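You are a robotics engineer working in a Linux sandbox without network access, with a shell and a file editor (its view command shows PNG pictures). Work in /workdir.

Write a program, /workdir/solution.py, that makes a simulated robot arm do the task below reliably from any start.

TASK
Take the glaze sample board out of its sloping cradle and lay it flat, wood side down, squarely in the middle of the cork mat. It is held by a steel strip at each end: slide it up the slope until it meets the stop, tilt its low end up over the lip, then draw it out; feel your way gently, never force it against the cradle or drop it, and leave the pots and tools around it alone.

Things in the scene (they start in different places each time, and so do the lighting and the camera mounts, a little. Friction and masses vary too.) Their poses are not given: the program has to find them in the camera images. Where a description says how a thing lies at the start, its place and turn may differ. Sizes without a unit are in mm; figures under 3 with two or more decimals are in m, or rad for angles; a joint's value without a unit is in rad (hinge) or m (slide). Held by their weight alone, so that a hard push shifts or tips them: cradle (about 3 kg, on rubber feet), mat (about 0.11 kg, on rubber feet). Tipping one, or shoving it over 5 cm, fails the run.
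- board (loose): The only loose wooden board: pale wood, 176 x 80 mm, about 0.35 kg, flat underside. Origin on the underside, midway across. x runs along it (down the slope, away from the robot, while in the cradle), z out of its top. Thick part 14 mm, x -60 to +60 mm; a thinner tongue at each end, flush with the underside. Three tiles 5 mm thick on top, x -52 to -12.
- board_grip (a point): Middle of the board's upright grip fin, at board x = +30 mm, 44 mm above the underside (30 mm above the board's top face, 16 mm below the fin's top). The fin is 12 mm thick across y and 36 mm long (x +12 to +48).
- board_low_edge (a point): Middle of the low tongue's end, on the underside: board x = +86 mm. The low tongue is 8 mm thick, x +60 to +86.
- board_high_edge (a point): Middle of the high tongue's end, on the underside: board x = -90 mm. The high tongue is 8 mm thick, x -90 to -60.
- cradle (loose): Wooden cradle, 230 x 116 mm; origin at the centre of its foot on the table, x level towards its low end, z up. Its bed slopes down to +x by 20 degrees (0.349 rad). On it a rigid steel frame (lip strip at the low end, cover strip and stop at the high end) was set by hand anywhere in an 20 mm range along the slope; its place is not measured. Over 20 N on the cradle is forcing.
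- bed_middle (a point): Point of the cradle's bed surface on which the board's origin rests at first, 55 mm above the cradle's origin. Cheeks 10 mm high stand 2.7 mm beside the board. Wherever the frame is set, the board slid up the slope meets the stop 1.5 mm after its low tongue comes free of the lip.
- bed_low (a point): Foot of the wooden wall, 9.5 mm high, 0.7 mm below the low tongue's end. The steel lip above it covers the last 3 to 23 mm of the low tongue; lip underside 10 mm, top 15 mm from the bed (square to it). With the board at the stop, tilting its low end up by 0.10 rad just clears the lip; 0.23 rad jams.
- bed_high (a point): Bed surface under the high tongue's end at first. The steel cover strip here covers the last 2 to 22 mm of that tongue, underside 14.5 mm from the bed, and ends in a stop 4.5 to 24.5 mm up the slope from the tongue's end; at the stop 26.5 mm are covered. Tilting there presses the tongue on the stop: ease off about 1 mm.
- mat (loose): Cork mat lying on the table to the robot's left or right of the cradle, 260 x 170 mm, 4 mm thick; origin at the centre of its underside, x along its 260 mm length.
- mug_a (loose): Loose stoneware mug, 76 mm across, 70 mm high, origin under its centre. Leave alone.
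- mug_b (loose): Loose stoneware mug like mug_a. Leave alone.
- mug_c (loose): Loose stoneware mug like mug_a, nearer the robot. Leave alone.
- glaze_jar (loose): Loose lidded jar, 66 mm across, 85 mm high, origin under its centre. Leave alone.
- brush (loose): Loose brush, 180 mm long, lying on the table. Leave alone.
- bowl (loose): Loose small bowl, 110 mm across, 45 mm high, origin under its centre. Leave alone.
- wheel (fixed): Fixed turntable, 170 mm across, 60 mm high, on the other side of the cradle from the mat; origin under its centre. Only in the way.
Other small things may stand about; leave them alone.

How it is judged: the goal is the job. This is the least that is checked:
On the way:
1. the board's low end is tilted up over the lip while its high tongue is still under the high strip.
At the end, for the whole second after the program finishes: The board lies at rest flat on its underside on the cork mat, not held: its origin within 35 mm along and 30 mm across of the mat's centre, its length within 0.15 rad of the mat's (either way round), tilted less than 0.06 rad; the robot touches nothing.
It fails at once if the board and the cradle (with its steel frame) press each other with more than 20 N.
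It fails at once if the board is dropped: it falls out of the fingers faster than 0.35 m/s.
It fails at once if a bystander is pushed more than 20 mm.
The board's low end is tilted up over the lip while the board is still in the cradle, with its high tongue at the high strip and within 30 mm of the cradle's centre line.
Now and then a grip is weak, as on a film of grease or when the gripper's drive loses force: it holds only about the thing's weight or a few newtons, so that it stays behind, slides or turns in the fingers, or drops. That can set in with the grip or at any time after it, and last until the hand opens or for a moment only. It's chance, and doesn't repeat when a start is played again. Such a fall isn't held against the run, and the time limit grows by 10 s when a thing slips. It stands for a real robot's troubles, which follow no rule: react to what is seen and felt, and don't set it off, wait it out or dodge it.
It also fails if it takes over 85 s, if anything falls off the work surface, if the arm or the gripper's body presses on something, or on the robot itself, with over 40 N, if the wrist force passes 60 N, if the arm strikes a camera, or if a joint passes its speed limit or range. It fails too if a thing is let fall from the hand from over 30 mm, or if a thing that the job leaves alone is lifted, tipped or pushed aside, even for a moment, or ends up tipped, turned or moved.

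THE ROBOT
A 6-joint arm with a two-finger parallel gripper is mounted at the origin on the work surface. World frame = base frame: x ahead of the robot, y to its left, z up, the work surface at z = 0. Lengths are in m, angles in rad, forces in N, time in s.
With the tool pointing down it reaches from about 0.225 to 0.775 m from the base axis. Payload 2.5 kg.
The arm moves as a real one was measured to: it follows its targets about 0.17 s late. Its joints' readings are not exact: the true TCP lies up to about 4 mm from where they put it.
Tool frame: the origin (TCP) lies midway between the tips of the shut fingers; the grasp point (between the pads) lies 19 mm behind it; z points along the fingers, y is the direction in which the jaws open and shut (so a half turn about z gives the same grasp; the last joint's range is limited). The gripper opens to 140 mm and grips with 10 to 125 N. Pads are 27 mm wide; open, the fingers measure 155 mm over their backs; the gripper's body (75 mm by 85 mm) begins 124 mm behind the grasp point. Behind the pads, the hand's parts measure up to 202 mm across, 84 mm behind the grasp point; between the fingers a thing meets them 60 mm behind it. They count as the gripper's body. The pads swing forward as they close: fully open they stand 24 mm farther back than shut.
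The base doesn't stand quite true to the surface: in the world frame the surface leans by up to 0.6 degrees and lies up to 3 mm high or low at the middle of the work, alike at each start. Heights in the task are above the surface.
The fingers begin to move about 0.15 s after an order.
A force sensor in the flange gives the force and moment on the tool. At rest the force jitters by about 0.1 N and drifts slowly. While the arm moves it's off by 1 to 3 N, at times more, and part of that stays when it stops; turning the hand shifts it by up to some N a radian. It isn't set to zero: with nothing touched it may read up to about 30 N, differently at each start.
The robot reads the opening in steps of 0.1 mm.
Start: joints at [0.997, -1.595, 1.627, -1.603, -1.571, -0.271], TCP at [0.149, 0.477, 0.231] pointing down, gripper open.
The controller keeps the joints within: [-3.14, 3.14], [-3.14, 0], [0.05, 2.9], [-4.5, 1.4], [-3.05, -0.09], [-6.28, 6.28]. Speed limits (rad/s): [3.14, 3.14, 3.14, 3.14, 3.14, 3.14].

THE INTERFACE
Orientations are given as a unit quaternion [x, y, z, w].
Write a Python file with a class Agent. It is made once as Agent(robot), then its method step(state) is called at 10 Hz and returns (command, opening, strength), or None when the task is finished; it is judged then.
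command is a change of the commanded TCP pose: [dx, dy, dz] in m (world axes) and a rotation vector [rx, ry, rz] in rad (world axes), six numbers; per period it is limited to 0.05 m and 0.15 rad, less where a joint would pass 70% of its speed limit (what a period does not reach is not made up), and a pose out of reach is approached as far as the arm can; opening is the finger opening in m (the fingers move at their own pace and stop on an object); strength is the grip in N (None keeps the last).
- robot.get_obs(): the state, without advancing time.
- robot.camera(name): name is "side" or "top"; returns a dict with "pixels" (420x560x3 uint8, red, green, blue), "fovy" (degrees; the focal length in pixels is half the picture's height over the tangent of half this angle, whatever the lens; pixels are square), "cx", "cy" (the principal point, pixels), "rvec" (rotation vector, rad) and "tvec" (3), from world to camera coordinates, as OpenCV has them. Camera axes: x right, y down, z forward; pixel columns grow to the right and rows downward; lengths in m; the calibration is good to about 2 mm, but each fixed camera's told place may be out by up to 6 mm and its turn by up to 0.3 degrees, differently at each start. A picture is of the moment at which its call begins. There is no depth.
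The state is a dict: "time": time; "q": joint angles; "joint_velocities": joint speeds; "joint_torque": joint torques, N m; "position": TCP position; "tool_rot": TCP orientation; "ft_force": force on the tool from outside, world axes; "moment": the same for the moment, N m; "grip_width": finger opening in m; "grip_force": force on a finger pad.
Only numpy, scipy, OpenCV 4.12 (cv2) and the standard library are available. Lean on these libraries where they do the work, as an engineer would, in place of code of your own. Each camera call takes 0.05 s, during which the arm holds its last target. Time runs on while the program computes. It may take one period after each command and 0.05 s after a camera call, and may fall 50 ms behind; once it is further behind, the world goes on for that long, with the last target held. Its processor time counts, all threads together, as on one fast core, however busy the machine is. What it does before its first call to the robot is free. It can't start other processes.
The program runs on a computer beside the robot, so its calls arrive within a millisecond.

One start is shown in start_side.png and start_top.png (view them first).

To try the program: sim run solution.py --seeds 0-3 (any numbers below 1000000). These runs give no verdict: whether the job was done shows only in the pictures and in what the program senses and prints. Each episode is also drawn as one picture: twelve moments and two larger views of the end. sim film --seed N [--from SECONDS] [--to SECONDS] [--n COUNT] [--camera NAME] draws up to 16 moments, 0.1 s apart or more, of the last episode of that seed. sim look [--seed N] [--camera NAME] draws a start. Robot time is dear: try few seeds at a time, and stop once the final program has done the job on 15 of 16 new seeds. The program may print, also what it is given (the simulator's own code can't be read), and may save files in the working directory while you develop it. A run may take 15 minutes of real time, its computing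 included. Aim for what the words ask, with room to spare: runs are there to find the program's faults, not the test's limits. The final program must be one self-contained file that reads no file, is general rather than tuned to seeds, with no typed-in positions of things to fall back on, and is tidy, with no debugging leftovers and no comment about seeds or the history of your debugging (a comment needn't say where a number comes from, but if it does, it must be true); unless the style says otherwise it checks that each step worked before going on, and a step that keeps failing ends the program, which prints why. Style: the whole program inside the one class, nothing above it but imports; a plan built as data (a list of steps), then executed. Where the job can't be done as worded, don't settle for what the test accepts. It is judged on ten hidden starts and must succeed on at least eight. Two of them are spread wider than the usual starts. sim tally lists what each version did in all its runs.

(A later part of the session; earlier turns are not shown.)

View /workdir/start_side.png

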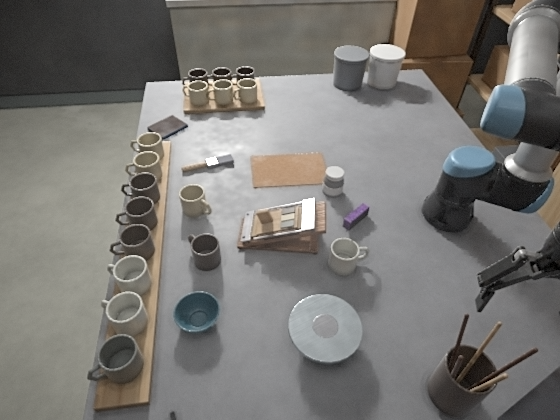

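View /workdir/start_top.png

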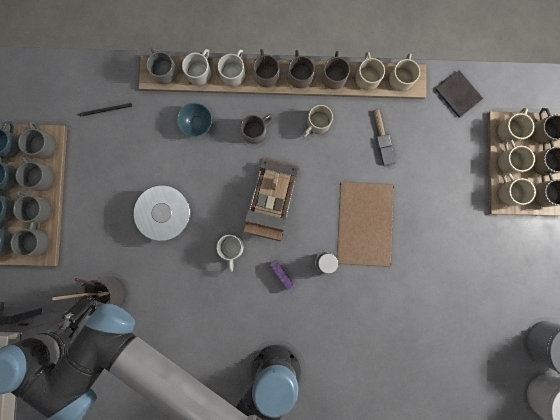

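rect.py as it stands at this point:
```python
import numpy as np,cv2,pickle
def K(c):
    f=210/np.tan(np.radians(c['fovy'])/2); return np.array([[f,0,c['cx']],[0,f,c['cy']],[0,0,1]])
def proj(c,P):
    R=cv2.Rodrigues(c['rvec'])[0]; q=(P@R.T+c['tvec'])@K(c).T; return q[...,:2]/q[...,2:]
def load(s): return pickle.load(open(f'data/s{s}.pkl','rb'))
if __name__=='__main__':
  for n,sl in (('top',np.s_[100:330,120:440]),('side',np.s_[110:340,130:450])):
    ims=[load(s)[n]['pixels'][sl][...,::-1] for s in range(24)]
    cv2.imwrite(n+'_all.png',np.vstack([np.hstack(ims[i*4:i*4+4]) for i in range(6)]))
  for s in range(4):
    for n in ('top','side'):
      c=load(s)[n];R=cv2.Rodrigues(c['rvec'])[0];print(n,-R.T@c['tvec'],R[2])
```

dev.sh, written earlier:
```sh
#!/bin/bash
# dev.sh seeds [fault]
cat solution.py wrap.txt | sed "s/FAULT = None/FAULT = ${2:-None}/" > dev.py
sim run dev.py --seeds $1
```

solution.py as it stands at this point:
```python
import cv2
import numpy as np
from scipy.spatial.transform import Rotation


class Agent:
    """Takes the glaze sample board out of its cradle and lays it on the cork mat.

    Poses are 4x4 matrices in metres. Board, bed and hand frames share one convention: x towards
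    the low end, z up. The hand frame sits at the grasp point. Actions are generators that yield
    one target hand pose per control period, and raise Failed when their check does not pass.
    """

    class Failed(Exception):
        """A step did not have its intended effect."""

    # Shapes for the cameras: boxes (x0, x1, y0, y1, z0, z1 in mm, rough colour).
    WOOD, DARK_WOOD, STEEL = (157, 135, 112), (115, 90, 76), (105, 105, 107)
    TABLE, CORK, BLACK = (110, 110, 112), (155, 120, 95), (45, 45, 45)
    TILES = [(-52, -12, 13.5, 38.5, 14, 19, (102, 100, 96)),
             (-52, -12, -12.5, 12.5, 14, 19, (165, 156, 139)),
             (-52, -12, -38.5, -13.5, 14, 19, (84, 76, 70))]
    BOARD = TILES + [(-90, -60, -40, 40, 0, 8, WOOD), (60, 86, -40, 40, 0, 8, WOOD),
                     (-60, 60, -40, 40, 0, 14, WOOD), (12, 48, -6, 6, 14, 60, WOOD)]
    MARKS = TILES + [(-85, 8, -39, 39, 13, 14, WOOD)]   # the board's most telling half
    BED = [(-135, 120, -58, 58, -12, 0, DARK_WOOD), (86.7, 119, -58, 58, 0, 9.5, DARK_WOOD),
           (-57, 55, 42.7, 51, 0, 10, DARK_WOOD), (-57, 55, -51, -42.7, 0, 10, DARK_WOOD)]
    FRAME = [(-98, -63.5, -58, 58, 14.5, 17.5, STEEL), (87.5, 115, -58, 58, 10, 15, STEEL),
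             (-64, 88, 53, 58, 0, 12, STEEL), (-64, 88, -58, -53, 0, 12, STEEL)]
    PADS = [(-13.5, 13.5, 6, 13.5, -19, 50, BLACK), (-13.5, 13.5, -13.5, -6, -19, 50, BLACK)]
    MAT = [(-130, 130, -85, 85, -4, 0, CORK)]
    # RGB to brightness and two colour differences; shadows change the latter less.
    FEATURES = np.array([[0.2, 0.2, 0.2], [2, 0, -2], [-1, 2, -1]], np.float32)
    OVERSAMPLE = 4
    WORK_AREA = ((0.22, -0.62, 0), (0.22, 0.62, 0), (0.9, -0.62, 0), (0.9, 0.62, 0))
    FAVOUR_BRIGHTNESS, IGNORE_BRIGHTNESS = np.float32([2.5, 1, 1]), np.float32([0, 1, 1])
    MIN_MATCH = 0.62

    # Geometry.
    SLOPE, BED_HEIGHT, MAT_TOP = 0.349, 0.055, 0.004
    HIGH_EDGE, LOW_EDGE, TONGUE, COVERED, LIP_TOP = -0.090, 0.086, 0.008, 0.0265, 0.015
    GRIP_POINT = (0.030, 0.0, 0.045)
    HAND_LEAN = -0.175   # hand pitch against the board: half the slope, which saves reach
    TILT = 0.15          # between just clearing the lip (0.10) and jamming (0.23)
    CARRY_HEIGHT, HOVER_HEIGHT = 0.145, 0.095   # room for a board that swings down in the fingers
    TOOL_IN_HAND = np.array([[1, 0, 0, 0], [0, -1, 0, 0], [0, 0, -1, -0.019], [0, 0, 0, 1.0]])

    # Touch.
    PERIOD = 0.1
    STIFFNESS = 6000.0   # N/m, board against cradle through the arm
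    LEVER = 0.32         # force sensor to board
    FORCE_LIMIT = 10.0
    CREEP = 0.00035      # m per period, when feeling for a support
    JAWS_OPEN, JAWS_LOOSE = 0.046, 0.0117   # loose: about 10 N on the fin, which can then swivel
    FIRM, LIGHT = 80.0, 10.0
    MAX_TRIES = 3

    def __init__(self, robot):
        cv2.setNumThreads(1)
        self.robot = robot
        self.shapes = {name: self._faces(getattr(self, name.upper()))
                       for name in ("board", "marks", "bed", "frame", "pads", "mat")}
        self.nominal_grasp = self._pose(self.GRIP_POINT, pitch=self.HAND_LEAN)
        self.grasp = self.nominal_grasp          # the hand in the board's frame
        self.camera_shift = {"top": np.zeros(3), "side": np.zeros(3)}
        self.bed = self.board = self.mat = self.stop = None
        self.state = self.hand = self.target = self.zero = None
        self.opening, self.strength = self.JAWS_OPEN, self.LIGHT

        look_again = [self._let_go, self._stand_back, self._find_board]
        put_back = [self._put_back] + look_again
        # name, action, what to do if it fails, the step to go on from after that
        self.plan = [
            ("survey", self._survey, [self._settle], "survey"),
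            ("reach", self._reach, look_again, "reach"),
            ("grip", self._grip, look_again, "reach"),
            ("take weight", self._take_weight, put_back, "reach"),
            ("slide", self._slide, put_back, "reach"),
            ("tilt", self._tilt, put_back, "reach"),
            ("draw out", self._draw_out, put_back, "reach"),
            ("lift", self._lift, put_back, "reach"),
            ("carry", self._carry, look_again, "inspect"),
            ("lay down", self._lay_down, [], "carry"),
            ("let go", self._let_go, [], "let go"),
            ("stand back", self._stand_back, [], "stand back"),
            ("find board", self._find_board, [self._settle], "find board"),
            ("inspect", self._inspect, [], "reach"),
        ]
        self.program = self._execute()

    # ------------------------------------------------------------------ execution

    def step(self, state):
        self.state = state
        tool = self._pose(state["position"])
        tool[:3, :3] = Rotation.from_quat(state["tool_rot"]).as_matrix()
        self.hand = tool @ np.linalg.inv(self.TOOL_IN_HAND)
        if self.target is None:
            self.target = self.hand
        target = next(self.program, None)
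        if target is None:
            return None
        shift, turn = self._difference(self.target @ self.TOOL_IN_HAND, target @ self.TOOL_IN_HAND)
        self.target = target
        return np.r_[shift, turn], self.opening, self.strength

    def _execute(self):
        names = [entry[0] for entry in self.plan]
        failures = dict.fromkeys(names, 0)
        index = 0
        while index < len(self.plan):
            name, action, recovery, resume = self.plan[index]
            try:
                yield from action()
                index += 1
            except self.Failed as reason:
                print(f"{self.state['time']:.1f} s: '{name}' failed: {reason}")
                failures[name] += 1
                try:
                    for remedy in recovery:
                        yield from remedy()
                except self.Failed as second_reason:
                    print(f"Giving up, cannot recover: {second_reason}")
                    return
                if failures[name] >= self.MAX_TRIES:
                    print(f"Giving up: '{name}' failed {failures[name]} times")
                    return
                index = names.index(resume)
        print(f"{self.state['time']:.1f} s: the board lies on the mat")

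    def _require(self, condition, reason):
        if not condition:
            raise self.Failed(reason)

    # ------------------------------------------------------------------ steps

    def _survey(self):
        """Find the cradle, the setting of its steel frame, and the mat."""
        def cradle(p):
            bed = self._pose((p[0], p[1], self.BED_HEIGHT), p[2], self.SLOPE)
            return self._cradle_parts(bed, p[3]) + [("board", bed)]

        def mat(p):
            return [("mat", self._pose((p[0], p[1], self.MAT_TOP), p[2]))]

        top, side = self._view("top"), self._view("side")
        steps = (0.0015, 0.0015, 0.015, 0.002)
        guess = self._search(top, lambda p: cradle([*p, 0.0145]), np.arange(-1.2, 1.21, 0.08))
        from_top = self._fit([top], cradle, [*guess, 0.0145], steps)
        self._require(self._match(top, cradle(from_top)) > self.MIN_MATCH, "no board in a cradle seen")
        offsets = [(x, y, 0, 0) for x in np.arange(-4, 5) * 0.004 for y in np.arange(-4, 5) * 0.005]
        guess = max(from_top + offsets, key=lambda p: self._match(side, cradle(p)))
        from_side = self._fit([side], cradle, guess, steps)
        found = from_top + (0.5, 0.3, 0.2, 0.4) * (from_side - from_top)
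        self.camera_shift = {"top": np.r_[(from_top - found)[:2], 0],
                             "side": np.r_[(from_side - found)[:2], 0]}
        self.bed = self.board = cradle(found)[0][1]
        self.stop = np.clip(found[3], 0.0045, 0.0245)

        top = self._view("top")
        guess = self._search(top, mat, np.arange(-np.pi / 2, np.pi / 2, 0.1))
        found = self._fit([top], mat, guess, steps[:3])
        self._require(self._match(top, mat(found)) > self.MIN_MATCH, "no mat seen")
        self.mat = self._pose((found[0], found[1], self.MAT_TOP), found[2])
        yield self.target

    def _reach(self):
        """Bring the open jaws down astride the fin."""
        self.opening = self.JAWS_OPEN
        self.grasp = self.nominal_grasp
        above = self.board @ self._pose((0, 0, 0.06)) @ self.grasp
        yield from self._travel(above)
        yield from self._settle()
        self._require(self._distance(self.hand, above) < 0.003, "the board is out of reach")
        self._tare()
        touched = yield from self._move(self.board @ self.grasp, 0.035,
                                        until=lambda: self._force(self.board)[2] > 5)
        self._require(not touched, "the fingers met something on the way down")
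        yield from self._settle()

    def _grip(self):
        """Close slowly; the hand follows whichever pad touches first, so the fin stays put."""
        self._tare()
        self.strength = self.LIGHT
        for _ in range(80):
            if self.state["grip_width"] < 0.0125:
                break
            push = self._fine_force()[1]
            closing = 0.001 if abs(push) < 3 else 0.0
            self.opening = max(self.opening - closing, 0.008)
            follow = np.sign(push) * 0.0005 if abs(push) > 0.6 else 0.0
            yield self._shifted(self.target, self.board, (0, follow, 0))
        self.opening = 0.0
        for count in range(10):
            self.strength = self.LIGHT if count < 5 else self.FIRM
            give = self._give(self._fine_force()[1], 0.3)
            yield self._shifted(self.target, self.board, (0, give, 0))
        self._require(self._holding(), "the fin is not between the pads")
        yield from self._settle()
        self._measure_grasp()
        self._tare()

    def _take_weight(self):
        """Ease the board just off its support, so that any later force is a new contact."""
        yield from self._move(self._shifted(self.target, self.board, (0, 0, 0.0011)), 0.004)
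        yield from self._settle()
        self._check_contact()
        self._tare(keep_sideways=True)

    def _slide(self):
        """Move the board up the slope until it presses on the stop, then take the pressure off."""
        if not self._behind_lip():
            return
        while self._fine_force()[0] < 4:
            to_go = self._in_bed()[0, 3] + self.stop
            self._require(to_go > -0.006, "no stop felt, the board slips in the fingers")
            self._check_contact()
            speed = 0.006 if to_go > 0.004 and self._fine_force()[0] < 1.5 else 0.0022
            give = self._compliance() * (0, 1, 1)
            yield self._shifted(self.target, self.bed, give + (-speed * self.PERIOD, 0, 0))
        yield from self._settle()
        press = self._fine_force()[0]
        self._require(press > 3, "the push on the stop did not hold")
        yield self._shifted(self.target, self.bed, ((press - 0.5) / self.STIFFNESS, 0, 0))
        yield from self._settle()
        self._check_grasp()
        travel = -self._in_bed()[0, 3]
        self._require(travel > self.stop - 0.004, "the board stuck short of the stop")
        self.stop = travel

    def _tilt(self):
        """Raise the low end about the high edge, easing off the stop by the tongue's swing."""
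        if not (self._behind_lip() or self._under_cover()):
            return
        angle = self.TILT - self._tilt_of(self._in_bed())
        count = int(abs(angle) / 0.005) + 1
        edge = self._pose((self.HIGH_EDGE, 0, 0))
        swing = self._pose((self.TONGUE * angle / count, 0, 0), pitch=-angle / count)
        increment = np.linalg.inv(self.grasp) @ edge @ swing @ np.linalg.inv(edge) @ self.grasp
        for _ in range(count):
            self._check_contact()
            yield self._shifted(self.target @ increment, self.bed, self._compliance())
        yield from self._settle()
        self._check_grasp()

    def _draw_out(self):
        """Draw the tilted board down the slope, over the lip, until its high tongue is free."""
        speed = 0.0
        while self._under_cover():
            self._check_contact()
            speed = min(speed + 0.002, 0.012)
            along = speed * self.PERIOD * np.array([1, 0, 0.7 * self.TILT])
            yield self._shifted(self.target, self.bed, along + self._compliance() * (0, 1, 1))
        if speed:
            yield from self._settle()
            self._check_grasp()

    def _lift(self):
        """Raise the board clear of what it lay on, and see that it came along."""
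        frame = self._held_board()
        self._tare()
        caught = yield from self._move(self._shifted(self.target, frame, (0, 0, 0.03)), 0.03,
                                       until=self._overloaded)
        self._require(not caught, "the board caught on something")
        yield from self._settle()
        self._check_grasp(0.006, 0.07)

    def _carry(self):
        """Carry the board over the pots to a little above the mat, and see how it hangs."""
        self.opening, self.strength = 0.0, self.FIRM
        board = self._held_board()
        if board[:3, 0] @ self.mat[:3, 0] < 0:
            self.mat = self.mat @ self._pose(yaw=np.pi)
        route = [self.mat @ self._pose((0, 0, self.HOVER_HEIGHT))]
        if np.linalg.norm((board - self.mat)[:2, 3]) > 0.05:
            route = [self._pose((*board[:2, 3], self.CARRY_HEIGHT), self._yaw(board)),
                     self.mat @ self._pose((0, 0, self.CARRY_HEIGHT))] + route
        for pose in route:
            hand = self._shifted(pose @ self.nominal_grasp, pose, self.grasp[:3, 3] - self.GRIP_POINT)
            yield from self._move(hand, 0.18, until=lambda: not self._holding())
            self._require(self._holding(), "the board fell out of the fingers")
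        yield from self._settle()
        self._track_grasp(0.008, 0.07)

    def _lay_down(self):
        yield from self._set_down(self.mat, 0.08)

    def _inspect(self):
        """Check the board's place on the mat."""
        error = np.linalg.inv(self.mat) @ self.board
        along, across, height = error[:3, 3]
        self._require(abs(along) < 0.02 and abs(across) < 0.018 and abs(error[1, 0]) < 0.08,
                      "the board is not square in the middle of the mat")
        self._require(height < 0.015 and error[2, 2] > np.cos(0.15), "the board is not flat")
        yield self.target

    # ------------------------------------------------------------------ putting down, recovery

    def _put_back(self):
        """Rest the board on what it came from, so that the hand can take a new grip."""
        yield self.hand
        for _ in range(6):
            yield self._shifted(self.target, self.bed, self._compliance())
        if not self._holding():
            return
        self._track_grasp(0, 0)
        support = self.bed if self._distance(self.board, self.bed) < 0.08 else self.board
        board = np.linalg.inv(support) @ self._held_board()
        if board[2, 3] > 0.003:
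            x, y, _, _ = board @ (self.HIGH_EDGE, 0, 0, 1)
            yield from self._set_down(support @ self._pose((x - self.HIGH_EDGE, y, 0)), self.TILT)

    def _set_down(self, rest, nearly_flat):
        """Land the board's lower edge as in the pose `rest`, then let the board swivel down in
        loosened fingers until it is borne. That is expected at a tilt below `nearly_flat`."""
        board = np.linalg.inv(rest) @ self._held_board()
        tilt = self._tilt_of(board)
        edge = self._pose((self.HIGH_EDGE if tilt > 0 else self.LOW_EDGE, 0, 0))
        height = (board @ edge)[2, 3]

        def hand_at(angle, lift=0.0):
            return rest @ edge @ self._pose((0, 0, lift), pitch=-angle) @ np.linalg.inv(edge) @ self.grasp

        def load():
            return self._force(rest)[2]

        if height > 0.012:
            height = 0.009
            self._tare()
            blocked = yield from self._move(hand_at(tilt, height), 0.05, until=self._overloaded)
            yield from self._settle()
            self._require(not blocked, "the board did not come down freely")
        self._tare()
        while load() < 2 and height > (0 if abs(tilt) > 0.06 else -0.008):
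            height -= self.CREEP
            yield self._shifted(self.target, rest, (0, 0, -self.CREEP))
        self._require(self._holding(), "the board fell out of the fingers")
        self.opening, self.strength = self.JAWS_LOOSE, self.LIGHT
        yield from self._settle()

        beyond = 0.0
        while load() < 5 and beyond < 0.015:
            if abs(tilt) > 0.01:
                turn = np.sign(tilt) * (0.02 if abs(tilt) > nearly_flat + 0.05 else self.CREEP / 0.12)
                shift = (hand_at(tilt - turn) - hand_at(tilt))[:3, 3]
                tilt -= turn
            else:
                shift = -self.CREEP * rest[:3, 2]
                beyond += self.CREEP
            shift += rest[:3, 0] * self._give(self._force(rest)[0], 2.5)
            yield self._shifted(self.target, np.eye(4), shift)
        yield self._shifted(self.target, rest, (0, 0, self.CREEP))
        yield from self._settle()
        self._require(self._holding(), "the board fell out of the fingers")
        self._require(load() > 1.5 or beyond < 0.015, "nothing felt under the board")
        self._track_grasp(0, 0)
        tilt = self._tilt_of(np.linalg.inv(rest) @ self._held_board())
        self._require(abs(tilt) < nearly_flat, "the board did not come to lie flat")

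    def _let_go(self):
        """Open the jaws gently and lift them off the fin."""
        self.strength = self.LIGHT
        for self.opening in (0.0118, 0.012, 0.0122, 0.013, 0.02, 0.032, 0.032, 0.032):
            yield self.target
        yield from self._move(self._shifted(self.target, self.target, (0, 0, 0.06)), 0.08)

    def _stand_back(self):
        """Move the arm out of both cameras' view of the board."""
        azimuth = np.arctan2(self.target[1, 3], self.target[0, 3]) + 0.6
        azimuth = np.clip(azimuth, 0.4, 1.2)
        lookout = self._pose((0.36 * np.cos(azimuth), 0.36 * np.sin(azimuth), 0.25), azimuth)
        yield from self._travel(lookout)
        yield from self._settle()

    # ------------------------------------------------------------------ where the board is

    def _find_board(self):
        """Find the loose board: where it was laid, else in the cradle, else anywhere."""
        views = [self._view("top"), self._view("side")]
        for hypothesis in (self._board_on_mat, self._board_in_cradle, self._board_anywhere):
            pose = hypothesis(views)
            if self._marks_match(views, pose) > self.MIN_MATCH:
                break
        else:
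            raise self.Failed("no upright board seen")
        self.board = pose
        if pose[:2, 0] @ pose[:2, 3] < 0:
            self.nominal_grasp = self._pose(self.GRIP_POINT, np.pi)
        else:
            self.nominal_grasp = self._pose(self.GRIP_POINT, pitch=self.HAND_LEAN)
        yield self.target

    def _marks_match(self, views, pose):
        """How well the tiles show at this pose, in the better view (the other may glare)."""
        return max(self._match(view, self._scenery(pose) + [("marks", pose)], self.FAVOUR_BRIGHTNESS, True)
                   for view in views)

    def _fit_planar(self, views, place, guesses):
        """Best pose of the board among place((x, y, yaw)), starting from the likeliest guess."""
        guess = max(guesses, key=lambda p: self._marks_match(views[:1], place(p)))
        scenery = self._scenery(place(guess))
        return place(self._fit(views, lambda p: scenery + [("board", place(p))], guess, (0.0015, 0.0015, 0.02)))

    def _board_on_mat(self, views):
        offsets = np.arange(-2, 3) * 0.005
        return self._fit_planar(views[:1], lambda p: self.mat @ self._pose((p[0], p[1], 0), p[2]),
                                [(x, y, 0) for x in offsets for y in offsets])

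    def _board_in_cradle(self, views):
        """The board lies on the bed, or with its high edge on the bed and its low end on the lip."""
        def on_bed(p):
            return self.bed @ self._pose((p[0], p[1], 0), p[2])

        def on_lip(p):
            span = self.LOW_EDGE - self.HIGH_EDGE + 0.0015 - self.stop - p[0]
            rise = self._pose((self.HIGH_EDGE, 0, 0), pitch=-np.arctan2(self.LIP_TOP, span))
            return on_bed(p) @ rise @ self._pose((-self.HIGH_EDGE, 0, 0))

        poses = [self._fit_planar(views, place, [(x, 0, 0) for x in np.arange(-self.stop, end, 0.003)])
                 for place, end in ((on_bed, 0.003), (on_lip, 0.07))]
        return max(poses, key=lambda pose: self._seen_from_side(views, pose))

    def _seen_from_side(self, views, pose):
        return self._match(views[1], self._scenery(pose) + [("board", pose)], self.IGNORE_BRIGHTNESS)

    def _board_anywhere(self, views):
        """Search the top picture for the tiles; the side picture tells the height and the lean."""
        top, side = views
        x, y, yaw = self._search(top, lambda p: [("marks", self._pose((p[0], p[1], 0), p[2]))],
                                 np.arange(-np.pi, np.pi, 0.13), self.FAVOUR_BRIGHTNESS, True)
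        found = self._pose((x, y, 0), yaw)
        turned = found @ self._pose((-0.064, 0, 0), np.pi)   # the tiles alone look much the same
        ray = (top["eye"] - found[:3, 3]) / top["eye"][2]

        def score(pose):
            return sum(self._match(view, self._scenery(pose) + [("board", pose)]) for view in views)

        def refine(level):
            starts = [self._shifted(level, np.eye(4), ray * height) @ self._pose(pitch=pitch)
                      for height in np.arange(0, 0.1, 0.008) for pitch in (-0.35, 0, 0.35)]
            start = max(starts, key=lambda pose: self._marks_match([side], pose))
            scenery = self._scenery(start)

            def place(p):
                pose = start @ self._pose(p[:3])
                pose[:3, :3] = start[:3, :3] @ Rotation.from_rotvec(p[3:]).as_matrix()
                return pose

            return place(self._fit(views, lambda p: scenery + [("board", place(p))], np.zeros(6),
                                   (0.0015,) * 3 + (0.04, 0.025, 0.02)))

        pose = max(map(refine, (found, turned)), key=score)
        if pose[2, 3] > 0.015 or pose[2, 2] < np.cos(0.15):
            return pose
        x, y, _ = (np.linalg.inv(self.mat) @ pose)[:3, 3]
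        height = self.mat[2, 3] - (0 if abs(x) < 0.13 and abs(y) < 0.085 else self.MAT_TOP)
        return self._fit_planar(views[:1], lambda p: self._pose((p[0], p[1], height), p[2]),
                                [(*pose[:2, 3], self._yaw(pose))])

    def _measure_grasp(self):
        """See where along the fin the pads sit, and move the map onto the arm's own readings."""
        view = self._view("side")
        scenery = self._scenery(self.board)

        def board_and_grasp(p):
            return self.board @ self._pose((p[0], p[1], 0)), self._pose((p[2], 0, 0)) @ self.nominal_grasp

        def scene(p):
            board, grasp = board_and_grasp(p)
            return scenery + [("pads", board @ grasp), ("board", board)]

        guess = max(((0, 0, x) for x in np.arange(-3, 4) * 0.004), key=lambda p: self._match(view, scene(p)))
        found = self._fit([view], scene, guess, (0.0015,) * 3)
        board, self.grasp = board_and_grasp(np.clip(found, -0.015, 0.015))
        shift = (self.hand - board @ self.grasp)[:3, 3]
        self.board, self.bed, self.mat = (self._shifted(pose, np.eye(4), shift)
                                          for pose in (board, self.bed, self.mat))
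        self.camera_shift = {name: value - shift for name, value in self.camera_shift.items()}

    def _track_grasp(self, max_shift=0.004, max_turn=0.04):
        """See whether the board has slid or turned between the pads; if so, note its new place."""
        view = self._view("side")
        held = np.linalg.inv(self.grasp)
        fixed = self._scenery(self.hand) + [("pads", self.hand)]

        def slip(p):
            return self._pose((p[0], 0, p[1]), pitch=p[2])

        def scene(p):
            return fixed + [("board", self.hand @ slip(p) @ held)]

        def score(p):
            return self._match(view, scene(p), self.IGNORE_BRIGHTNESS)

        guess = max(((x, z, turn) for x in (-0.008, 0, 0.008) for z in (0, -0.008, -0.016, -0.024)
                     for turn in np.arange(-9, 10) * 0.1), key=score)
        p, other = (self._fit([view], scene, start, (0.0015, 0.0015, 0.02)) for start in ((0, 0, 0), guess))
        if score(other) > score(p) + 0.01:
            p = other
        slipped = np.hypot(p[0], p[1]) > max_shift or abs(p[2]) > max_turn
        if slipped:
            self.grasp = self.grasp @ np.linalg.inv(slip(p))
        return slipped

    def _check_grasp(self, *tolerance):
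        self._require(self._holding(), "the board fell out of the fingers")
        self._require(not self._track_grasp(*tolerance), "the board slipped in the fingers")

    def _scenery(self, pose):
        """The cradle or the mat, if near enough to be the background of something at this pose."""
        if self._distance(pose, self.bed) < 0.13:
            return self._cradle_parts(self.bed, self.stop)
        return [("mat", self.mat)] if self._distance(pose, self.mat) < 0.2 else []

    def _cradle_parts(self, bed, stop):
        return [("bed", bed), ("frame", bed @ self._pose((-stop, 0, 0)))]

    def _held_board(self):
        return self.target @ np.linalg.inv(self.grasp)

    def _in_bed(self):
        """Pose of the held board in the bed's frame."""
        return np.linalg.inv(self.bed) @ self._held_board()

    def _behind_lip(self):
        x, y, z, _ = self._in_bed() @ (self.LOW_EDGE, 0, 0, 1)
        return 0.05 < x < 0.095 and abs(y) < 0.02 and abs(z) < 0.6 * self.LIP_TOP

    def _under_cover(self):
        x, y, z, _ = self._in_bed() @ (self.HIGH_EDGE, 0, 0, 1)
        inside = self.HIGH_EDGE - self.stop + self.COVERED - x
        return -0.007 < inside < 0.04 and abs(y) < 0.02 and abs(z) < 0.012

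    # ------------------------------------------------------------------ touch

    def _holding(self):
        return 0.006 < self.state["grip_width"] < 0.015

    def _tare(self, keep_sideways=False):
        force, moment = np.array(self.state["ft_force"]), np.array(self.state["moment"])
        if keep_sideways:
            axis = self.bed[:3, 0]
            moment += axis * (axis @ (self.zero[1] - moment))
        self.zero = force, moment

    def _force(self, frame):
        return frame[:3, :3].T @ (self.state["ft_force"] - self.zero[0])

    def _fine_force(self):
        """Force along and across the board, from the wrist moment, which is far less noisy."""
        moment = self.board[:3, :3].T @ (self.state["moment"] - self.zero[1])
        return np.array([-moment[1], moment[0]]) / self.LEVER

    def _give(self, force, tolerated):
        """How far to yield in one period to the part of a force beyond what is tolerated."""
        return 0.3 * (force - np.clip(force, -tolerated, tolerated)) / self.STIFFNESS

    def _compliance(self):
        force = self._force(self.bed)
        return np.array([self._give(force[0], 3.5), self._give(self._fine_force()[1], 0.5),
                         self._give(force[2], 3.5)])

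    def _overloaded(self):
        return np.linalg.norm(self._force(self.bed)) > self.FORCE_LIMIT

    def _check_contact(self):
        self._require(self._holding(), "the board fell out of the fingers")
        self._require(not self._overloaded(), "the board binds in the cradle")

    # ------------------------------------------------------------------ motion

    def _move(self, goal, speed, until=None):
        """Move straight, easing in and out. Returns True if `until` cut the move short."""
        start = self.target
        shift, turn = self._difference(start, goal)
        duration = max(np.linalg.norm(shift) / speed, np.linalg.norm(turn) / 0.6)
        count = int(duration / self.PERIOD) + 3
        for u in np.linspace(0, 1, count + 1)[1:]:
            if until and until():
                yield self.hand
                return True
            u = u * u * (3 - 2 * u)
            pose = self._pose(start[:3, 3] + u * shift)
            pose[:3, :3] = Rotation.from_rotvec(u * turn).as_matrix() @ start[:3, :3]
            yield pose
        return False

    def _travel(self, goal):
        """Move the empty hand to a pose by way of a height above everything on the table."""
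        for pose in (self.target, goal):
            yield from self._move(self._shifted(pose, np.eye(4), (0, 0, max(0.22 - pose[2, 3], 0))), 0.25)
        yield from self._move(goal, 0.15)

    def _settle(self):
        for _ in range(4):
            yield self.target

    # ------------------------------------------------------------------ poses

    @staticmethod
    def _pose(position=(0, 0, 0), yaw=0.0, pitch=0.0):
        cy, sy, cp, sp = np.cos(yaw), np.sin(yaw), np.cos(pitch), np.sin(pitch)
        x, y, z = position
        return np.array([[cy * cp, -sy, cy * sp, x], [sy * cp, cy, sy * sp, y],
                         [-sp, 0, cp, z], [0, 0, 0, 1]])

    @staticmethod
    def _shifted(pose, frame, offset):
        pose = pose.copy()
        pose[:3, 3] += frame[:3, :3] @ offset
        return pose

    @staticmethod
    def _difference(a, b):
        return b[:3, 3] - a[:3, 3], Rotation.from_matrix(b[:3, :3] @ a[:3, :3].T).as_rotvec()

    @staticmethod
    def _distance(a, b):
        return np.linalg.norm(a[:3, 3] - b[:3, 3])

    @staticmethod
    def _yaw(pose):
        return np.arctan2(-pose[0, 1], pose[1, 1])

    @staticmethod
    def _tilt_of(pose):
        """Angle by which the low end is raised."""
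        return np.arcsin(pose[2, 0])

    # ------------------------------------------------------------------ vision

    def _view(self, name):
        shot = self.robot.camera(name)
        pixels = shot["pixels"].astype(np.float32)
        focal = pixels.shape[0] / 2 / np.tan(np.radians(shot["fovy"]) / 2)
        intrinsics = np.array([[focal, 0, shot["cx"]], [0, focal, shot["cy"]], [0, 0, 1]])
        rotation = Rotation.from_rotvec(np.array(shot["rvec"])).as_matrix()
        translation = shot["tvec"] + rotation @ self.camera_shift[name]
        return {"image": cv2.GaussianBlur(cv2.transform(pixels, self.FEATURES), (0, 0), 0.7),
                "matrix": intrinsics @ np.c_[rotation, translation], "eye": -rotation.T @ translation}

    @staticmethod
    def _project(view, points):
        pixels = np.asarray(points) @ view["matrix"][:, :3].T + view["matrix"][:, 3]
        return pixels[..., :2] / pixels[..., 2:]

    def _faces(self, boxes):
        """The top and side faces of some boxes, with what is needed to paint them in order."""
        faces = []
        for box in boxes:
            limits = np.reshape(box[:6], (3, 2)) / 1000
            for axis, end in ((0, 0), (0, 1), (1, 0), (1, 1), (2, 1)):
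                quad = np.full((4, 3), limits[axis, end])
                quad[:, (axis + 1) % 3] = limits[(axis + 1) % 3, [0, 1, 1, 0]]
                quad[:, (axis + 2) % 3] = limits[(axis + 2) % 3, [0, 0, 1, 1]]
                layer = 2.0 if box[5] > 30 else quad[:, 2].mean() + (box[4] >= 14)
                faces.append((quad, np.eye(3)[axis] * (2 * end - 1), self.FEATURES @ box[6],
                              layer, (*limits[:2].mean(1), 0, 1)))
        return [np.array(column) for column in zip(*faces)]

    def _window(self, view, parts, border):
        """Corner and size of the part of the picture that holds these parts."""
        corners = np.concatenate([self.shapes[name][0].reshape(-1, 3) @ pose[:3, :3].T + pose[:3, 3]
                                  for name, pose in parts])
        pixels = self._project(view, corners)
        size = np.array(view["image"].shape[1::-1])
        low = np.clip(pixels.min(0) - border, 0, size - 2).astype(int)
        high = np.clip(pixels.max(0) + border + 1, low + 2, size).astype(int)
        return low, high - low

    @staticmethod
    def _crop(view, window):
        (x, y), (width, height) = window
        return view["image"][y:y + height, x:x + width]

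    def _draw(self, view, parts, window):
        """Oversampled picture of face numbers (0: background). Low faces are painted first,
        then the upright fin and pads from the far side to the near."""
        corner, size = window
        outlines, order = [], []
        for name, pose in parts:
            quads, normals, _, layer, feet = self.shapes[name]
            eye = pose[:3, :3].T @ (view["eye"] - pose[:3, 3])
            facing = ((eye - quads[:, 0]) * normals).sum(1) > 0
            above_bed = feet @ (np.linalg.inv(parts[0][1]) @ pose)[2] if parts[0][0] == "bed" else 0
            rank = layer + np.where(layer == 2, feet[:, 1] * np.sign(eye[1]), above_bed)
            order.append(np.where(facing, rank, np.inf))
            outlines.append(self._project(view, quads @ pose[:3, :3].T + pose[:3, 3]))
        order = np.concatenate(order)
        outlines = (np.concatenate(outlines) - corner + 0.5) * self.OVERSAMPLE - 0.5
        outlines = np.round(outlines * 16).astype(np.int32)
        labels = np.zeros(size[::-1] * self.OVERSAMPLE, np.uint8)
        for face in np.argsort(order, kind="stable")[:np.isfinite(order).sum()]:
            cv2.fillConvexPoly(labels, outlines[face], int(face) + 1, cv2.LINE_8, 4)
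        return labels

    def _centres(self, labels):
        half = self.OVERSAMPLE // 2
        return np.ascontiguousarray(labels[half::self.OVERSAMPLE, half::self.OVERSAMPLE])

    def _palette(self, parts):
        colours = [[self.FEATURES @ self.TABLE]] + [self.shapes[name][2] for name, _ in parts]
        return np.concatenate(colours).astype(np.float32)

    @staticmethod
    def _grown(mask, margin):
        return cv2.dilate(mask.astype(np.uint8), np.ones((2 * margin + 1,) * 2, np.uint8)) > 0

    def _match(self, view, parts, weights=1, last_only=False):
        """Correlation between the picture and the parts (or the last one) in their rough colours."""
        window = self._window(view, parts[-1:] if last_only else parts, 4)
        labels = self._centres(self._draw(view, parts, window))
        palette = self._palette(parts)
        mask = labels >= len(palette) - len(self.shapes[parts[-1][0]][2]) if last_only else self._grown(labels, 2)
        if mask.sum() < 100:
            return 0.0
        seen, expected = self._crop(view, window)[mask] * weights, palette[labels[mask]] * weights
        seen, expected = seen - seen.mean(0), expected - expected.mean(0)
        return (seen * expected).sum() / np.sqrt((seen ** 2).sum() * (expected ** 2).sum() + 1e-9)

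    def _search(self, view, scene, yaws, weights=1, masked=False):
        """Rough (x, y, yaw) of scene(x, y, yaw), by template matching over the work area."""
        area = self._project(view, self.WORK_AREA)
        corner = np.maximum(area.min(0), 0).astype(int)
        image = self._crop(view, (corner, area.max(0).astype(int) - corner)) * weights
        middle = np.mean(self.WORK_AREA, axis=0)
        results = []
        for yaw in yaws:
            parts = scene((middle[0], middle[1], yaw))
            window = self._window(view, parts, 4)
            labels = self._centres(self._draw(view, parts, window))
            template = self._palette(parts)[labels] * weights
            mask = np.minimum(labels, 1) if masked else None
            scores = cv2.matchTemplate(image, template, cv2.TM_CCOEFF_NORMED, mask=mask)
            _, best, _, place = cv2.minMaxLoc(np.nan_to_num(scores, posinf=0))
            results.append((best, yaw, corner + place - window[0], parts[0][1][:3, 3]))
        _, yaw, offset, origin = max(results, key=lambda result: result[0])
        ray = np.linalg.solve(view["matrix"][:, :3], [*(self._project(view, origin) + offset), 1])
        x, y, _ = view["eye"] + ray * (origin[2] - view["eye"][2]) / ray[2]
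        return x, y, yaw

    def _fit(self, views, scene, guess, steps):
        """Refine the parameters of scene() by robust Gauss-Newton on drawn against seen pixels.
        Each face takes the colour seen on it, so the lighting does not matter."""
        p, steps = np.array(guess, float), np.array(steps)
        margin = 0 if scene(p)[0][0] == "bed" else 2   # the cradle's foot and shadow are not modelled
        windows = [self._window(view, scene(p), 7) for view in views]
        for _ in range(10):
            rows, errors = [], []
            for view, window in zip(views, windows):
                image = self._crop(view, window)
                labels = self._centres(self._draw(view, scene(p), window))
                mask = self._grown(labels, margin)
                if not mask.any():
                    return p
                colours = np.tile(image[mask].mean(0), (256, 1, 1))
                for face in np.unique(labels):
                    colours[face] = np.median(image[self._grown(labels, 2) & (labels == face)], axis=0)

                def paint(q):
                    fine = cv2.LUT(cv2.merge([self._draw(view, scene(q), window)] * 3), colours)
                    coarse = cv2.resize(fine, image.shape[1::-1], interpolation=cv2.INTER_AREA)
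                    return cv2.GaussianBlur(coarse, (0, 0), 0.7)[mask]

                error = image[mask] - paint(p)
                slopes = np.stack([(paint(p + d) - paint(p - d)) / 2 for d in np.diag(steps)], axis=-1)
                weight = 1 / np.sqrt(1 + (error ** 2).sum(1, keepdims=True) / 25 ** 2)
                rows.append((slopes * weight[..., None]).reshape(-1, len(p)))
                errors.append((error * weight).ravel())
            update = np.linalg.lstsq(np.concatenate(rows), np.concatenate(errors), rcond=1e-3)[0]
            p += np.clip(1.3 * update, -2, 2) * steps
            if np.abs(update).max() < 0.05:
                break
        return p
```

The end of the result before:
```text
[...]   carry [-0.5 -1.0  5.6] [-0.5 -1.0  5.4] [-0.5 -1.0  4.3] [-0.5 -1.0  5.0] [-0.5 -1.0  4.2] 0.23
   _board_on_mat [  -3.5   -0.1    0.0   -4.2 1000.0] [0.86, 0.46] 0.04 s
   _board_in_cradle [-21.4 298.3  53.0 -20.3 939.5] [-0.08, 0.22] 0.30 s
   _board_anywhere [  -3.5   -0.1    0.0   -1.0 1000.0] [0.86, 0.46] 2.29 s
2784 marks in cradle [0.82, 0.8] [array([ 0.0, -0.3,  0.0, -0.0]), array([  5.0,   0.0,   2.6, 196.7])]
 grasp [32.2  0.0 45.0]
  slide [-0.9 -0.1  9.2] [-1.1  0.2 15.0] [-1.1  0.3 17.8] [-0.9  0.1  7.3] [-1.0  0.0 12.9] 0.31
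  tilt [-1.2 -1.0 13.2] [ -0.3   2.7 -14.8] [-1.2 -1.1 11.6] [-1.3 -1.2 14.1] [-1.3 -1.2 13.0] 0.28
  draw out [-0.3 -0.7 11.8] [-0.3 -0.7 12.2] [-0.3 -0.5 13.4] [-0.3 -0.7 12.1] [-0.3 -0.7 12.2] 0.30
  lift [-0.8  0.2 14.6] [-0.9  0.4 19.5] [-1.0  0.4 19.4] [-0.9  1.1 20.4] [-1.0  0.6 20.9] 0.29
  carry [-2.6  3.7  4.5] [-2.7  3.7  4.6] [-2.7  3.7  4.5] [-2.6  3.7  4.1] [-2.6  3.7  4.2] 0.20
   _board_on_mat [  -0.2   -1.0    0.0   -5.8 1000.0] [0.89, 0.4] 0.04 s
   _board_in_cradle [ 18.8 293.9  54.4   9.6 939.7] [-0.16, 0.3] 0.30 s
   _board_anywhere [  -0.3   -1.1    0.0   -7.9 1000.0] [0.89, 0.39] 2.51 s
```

```bash
cd /workdir; python3 - <<'E'
s=open('solution.py').read()
def rep(a,b):
    global s
    assert s.count(a)==1,a
    s=s.replace(a,b)
rep('''        found = self._pose((x, y, 0), yaw)
        turned = found @ self._pose((-0.064, 0, 0), np.pi)   # the tiles alone look much the same
        ray = (top["eye"] - found[:3, 3]) / top["eye"][2]
''','''        middle = self._pose(self.TILE_MIDDLE)
        tiles = self._pose((x, y, 0), yaw) @ middle
        ray = (top["eye"] - tiles[:3, 3]) / top["eye"][2]
''')
rep('''        def refine(level):
            starts = [self._shifted(level, np.eye(4), ray * height) @ self._pose(pitch=pitch)
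                      for height in np.arange(0, 0.1, 0.008) for pitch in (-0.35, 0, 0.35)]
            start = max(starts, key=lambda pose: self._marks_match([side], pose))
''','''        def refine(turn):
            starts = [self._shifted(tiles, np.eye(4), ray * height) @ self._pose(yaw=turn, pitch=pitch)
                      @ np.linalg.inv(middle)
                      for height in np.arange(0, 0.11, 0.007) for pitch in np.arange(-2, 3) * 0.18]
            start = max(starts, key=lambda pose: self._marks_match([side], pose) + self._seen_from_side(views, pose))
''')
rep("pose = max(map(refine, (found, turned)), key=score)","pose = max(refine(0), refine(np.pi), key=score)   # the tiles look much alike either way round")
rep("    GRIP_POINT = (0.030, 0.0, 0.045)","    GRIP_POINT, TILE_MIDDLE = (0.030, 0.0, 0.045), (-0.032, 0.0, 0.019)")
rep("max_shift=0.004, max_turn=0.04","max_shift=0.005, max_turn=0.042")
rep("_check_grasp(0.006, 0.07)","_check_grasp(0.007, 0.07)")
open('solution.py','w').write(s)
E
cat > tany.py <<'E'
from solution import *
from rect import load
import time
np.set_printoptions(suppress=True,precision=1,linewidth=200,floatmode='fixed')
class R:
    def __init__(s,d):s.d=d
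    def camera(s,n):return s.d[n]
for k in range(24):
    a=Agent(R(load(k)));list(a._survey());v=[a._view('top'),a._view('side')];t=time.time()
    print(k,[round(float(a._marks_match([x],a.bed)),2) for x in v],*[(np.linalg.inv(a.bed)@h(v))[[0,1,2,2,1,2],[3,3,3,0,0,1]]*1000 for h in(a._board_in_cradle,a._board_anywhere)],round(time.time()-t,1))
E
OMP_NUM_THREADS=1 python3 tany.py; ./dev.sh 4-7 | grep -v survey
```

```text
0 [0.75, 0.76] [-0.1  0.3  0.0  0.0  2.9 -0.0] [ 0.5  1.1 -1.8  5.1 11.0 55.0] 2.5
1 [0.66, 0.74] [-0.2 -0.4 -0.0 -0.0 -2.3  0.0] [-0.2  0.1  0.4 11.7  7.6  7.5] 2.4
2 [0.83, 0.78] [-0.0 -0.4  0.0  0.0 -5.2 -0.0] [ 0.5  0.0  0.6 26.0  2.8  5.3] 2.3
3 [0.82, 0.79] [ 0.0 -0.2  0.0 -0.0 -7.4 -0.0] [ 0.3 -0.8 -0.7 -0.8 -6.8  2.6] 2.4
4 [0.8, 0.76] [ 0.4 -0.5  0.0 -0.0 -0.3 -0.0] [  0.2  -0.3  -0.4 -16.9  -1.8  12.0] 2.4
5 [0.74, 0.74] [ 0.2 -0.8  0.0  0.0 -2.8  0.0] [ 0.2 -0.6  0.4  9.4  0.1 -0.1] 2.4
6 [0.69, 0.46] [ 0.3 -0.2  0.0  0.0 -1.6  0.0] [ -1.0   0.8   1.1 -20.9  -7.8  11.3] 2.4
7 [0.82, 0.73] [-0.0 -0.1 -0.0  0.0 -5.9 -0.0] [ 0.6 -0.4 -0.5 14.8 -2.9 -0.9] 2.5
8 [0.81, 0.69] [-0.2  0.2  0.0 -0.0 -9.7 -0.0] [ 0.3  0.1 -0.8 10.5 -4.1  8.3] 2.5
9 [0.82, 0.79] [ 0.1 -0.8  0.0  0.0 -3.5 -0.0] [ -0.8  -0.5   0.5 -25.9 -11.1   3.3] 2.4
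10 [0.81, 0.71] [ 0.2 -0.3  0.0  0.0 -4.9 -0.0] [ 0.5 -0.7 -1.2 -2.3 -6.2 -3.1] 2.3
11 [0.81, 0.79] [ -0.0  -0.7   0.0  -0.0 -10.9  -0.0] [ 0.4  0.3  0.7 24.0  2.1 20.3] 2.4
12 [0.67, 0.77] [ 0.2 -1.1  0.0 -0.0  1.3  0.0] [ -0.9  -0.6   0.3 -32.9 -10.1  10.1] 2.5
13 [0.74, 0.75] [ -0.3  -0.6   0.0  -0.0 -12.6  -0.0] [ -0.8  -0.6   0.1 -14.1 -18.0  -3.0] 2.5
14 [0.72, 0.74] [-0.2 -0.0  0.0 -0.0 -0.2  0.0] [-0.1  0.1 -0.3  4.2  2.7  8.1] 2.4
15 [0.68, 0.72] [ 0.0 -0.7  0.0  0.0 -7.0  0.0] [ -0.7  -0.8   0.3 -18.2 -17.4  -5.5] 2.4
16 [0.59, 0.67] [-0.4 -0.6  0.0  0.0 -6.7 -0.0] [ -1.4  -0.8   0.2 -31.2 -22.5  -7.2] 2.4
17 [0.78, 0.44] [-0.2  0.4 -0.0 -0.0 -4.9 -0.0] [ 0.7  0.4 -1.1 18.6  9.1 20.5] 2.5
18 [0.73, 0.78] [ 0.1 -0.8 -0.0 -0.0 -7.0 -0.0] [ -0.6  -0.5   0.1 -21.9 -17.8   6.5] 2.4
19 [0.78, 0.76] [-0.2 -0.3  0.0  0.0 -7.5  0.0] [ 0.0 -0.1  0.5 13.9 -4.0 -6.2] 2.5
20 [0.78, 0.76] [ -0.5   0.0  -0.0   0.0 -11.0   0.0] [-0.6  1.1  0.3 -2.1 -4.3 37.6] 2.6
21 [0.77, 0.75] [-0.5 -0.2  0.0  0.0 -8.3  0.0] [-0.2 -0.0  0.1 13.7 -2.4  1.6] 2.4
22 [0.7, 0.67] [ 0.1  0.7  0.0  0.0 -2.0  0.0] [ 0.3  0.7 -0.4  1.5 -0.8  6.8] 2.5
23 [0.78, 0.65] [ 0.1 -0.2 -0.0  0.0  7.8  0.0] [ -0.3   0.2  -0.5 -17.5   3.4  23.5] 2.4
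seed 4: ran (48.09 s, 1.69 s of it while the program computed)
  peaks (forces smoothed over 0.04 s; joint_speed as a share of its limit): {'wrist_N': 9.96, 'joint_speed': 0.24}
  printed:
      13.1 grip fit [1.8, -2.3, 0.2] m 0.74
      20.6 slide fit [-0.8, -0.6, 7.8] m 0.74
      20.6 slide fit [-0.8, -0.6, 7.8] m 0.74
      24.3 tilt fit [-1.1, -0.7, -11.5] m 0.70
      24.3 tilt fit [-1.1, -0.7, -11.5] m 0.70
      27.9 draw out fit [-0.5, -1.8, 9.4] m 0.73
      27.9 draw out fit [-0.5, -1.8, 9.4] m 0.73
      29.8 lift fit [-0.9, 0.5, -13.2] m 0.77
      29.8 lift fit [-0.9, 0.5, -13.2] m 0.77
      33.6 carry fit [-0.9, -0.1, -11.9] m 0.87
      33.6 carry fit [-0.9, -0.1, -11.9] m 0.87
      41.0 lay down fit [-1.5, -1.8, -1.8] m 0.72
      41.0 lay down fit [-0.0, -13.1, 136.3] m 0.72
      46.4 find board fit [1.3, 0.5, -28.2] m 0.74
      found [565. 211.   5.] [ 1.   -0.05  0.  ] ['0.85', '0.80']
    46.8 s: the board lies on the mat
    log 7251 final error mm/mrad [  1.3   0.5   0.  -28.2] stop 22.0
seed 5: ran (45.43 s, 1.62 s of it while the program computed)
  peaks (forces smoothed over 0.04 s; joint_speed as a share of its limit): {'wrist_N': 8.59, 'joint_speed': 0.23}
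  printed:
      12.6 grip fit [1.3, -1.7, 2.5] m 0.76
      19.4 slide fit [-0.2, 0.1, -17.0] m 0.76
      19.4 slide fit [-0.2, 0.1, -17.0] m 0.76
      23.1 tilt fit [-0.2, -0.9, -13.4] m 0.74
      23.1 tilt fit [-0.2, -0.9, -13.4] m 0.74
      26.7 draw out fit [0.6, -1.4, -0.5] m 0.77
      26.7 draw out fit [0.6, -1.4, -0.5] m 0.77
      28.5 lift fit [-0.4, -0.1, -9.6] m 0.80
      28.5 lift fit [-0.4, -0.1, -9.6] m 0.80
      32.2 carry fit [-1.9, 0.0, -6.8] m 0.87
      32.2 carry fit [-1.9, 0.0, -6.8] m 0.87
      38.2 lay down fit [-0.9, -4.7, 49.6] m 0.85
      38.2 lay down fit [-0.9, -4.7, 49.6] m 0.85
      43.7 find board fit [-3.1, 4.6, 23.9] m 0.86
      found [ 492. -290.    6.] [0.97 0.24 0.  ] ['0.87', '0.75']
    44.1 s: the board lies on the mat
    log 1041 final error mm/mrad [-3.1  4.6  0.  23.9] stop 17.6
seed 6: ran (44.25 s, 1.75 s of it while the program computed)
  peaks (forces smoothed over 0.04 s; joint_speed as a share of its limit): {'wrist_N': 7.7, 'joint_speed': 0.24}
  printed:
      13.1 grip fit [1.4, -3.3, 0.5] m 0.69
      17.9 slide fit [-0.6, -0.7, 12.0] m 0.67
      17.9 slide fit [1.0, -6.1, 71.3] m 0.67
      21.6 tilt fit [-1.8, -3.2, 16.5] m 0.70
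      21.6 tilt fit [-2.2, -3.1, 8.0] m 0.70
      25.2 draw out fit [-0.6, -2.0, -8.3] m 0.74
      25.2 draw out fit [-0.6, -2.0, -8.3] m 0.74
      27.2 lift fit [-1.2, -0.3, -7.7] m 0.73
      27.2 lift fit [-1.2, -0.3, -7.7] m 0.73
      30.8 carry fit [-4.3, -0.1, -1.3] m 0.84
      30.8 carry fit [-4.3, -0.2, -0.6] m 0.84
      36.6 lay down fit [-4.1, -2.6, 11.3] m 0.80
      36.6 lay down fit [-4.0, -2.9, 14.7] m 0.80
      42.5 find board fit [-3.0, 1.4, -8.8] m 0.75
      found [ 529. -394.    5.] [0.99 0.17 0.  ] ['0.77', '0.72']
    43.0 s: the board lies on the mat
    log 2692 final error mm/mrad [-3.   1.4  0.  -8.8] stop 7.9
seed 7: ran (51.28 s, 2.08 s of it while the program computed)
  peaks (forces smoothed over 0.04 s; joint_speed as a share of its limit): {'wrist_N': 9.37, 'joint_speed': 0.23}
  printed:
      12.5 grip fit [0.9, -1.2, 2.6] m 0.74
      24.0 slide fit [-0.1, -1.3, 3.3] m 0.72
      24.0 slide fit [-0.1, -1.3, 3.3] m 0.72
      27.6 tilt fit [0.3, -3.9, 8.4] m 0.71
      27.6 tilt fit [0.3, -3.9, 8.4] m 0.71
      31.2 draw out fit [0.5, -3.6, 7.5] m 0.75
      31.2 draw out fit [0.5, -3.6, 7.5] m 0.75
      33.2 lift fit [-0.1, -3.0, 4.6] m 0.75
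      33.2 lift fit [-0.1, -3.0, 4.6] m 0.75
      36.8 carry fit [-1.4, -5.6, -5.1] m 0.85
      36.8 carry fit [-1.4, -5.6, -5.1] m 0.85
      43.7 lay down fit [-2.0, -8.0, 6.7] m 0.67
      43.7 lay down fit [-1.9, -9.2, 21.0] m 0.67
      49.6 find board fit [0.3, -0.5, -17.7] m 0.74
      found [510. 318.   5.] [ 0.99 -0.13  0.  ] ['0.84', '0.75']
    50.0 s: the board lies on the mat
    log 1650 final error mm/mrad [  0.3  -0.5   0.  -17.7] stop 20.3
seed 4 drawn, picture: /workdir/pics/film_35_4.png
seed 5 drawn, picture: /workdir/pics/film_35_5.png
seed 6 drawn, picture: /workdir/pics/film_35_6.png
seed 7 drawn, picture: /workdir/pics/film_35_7.png
4 run
```

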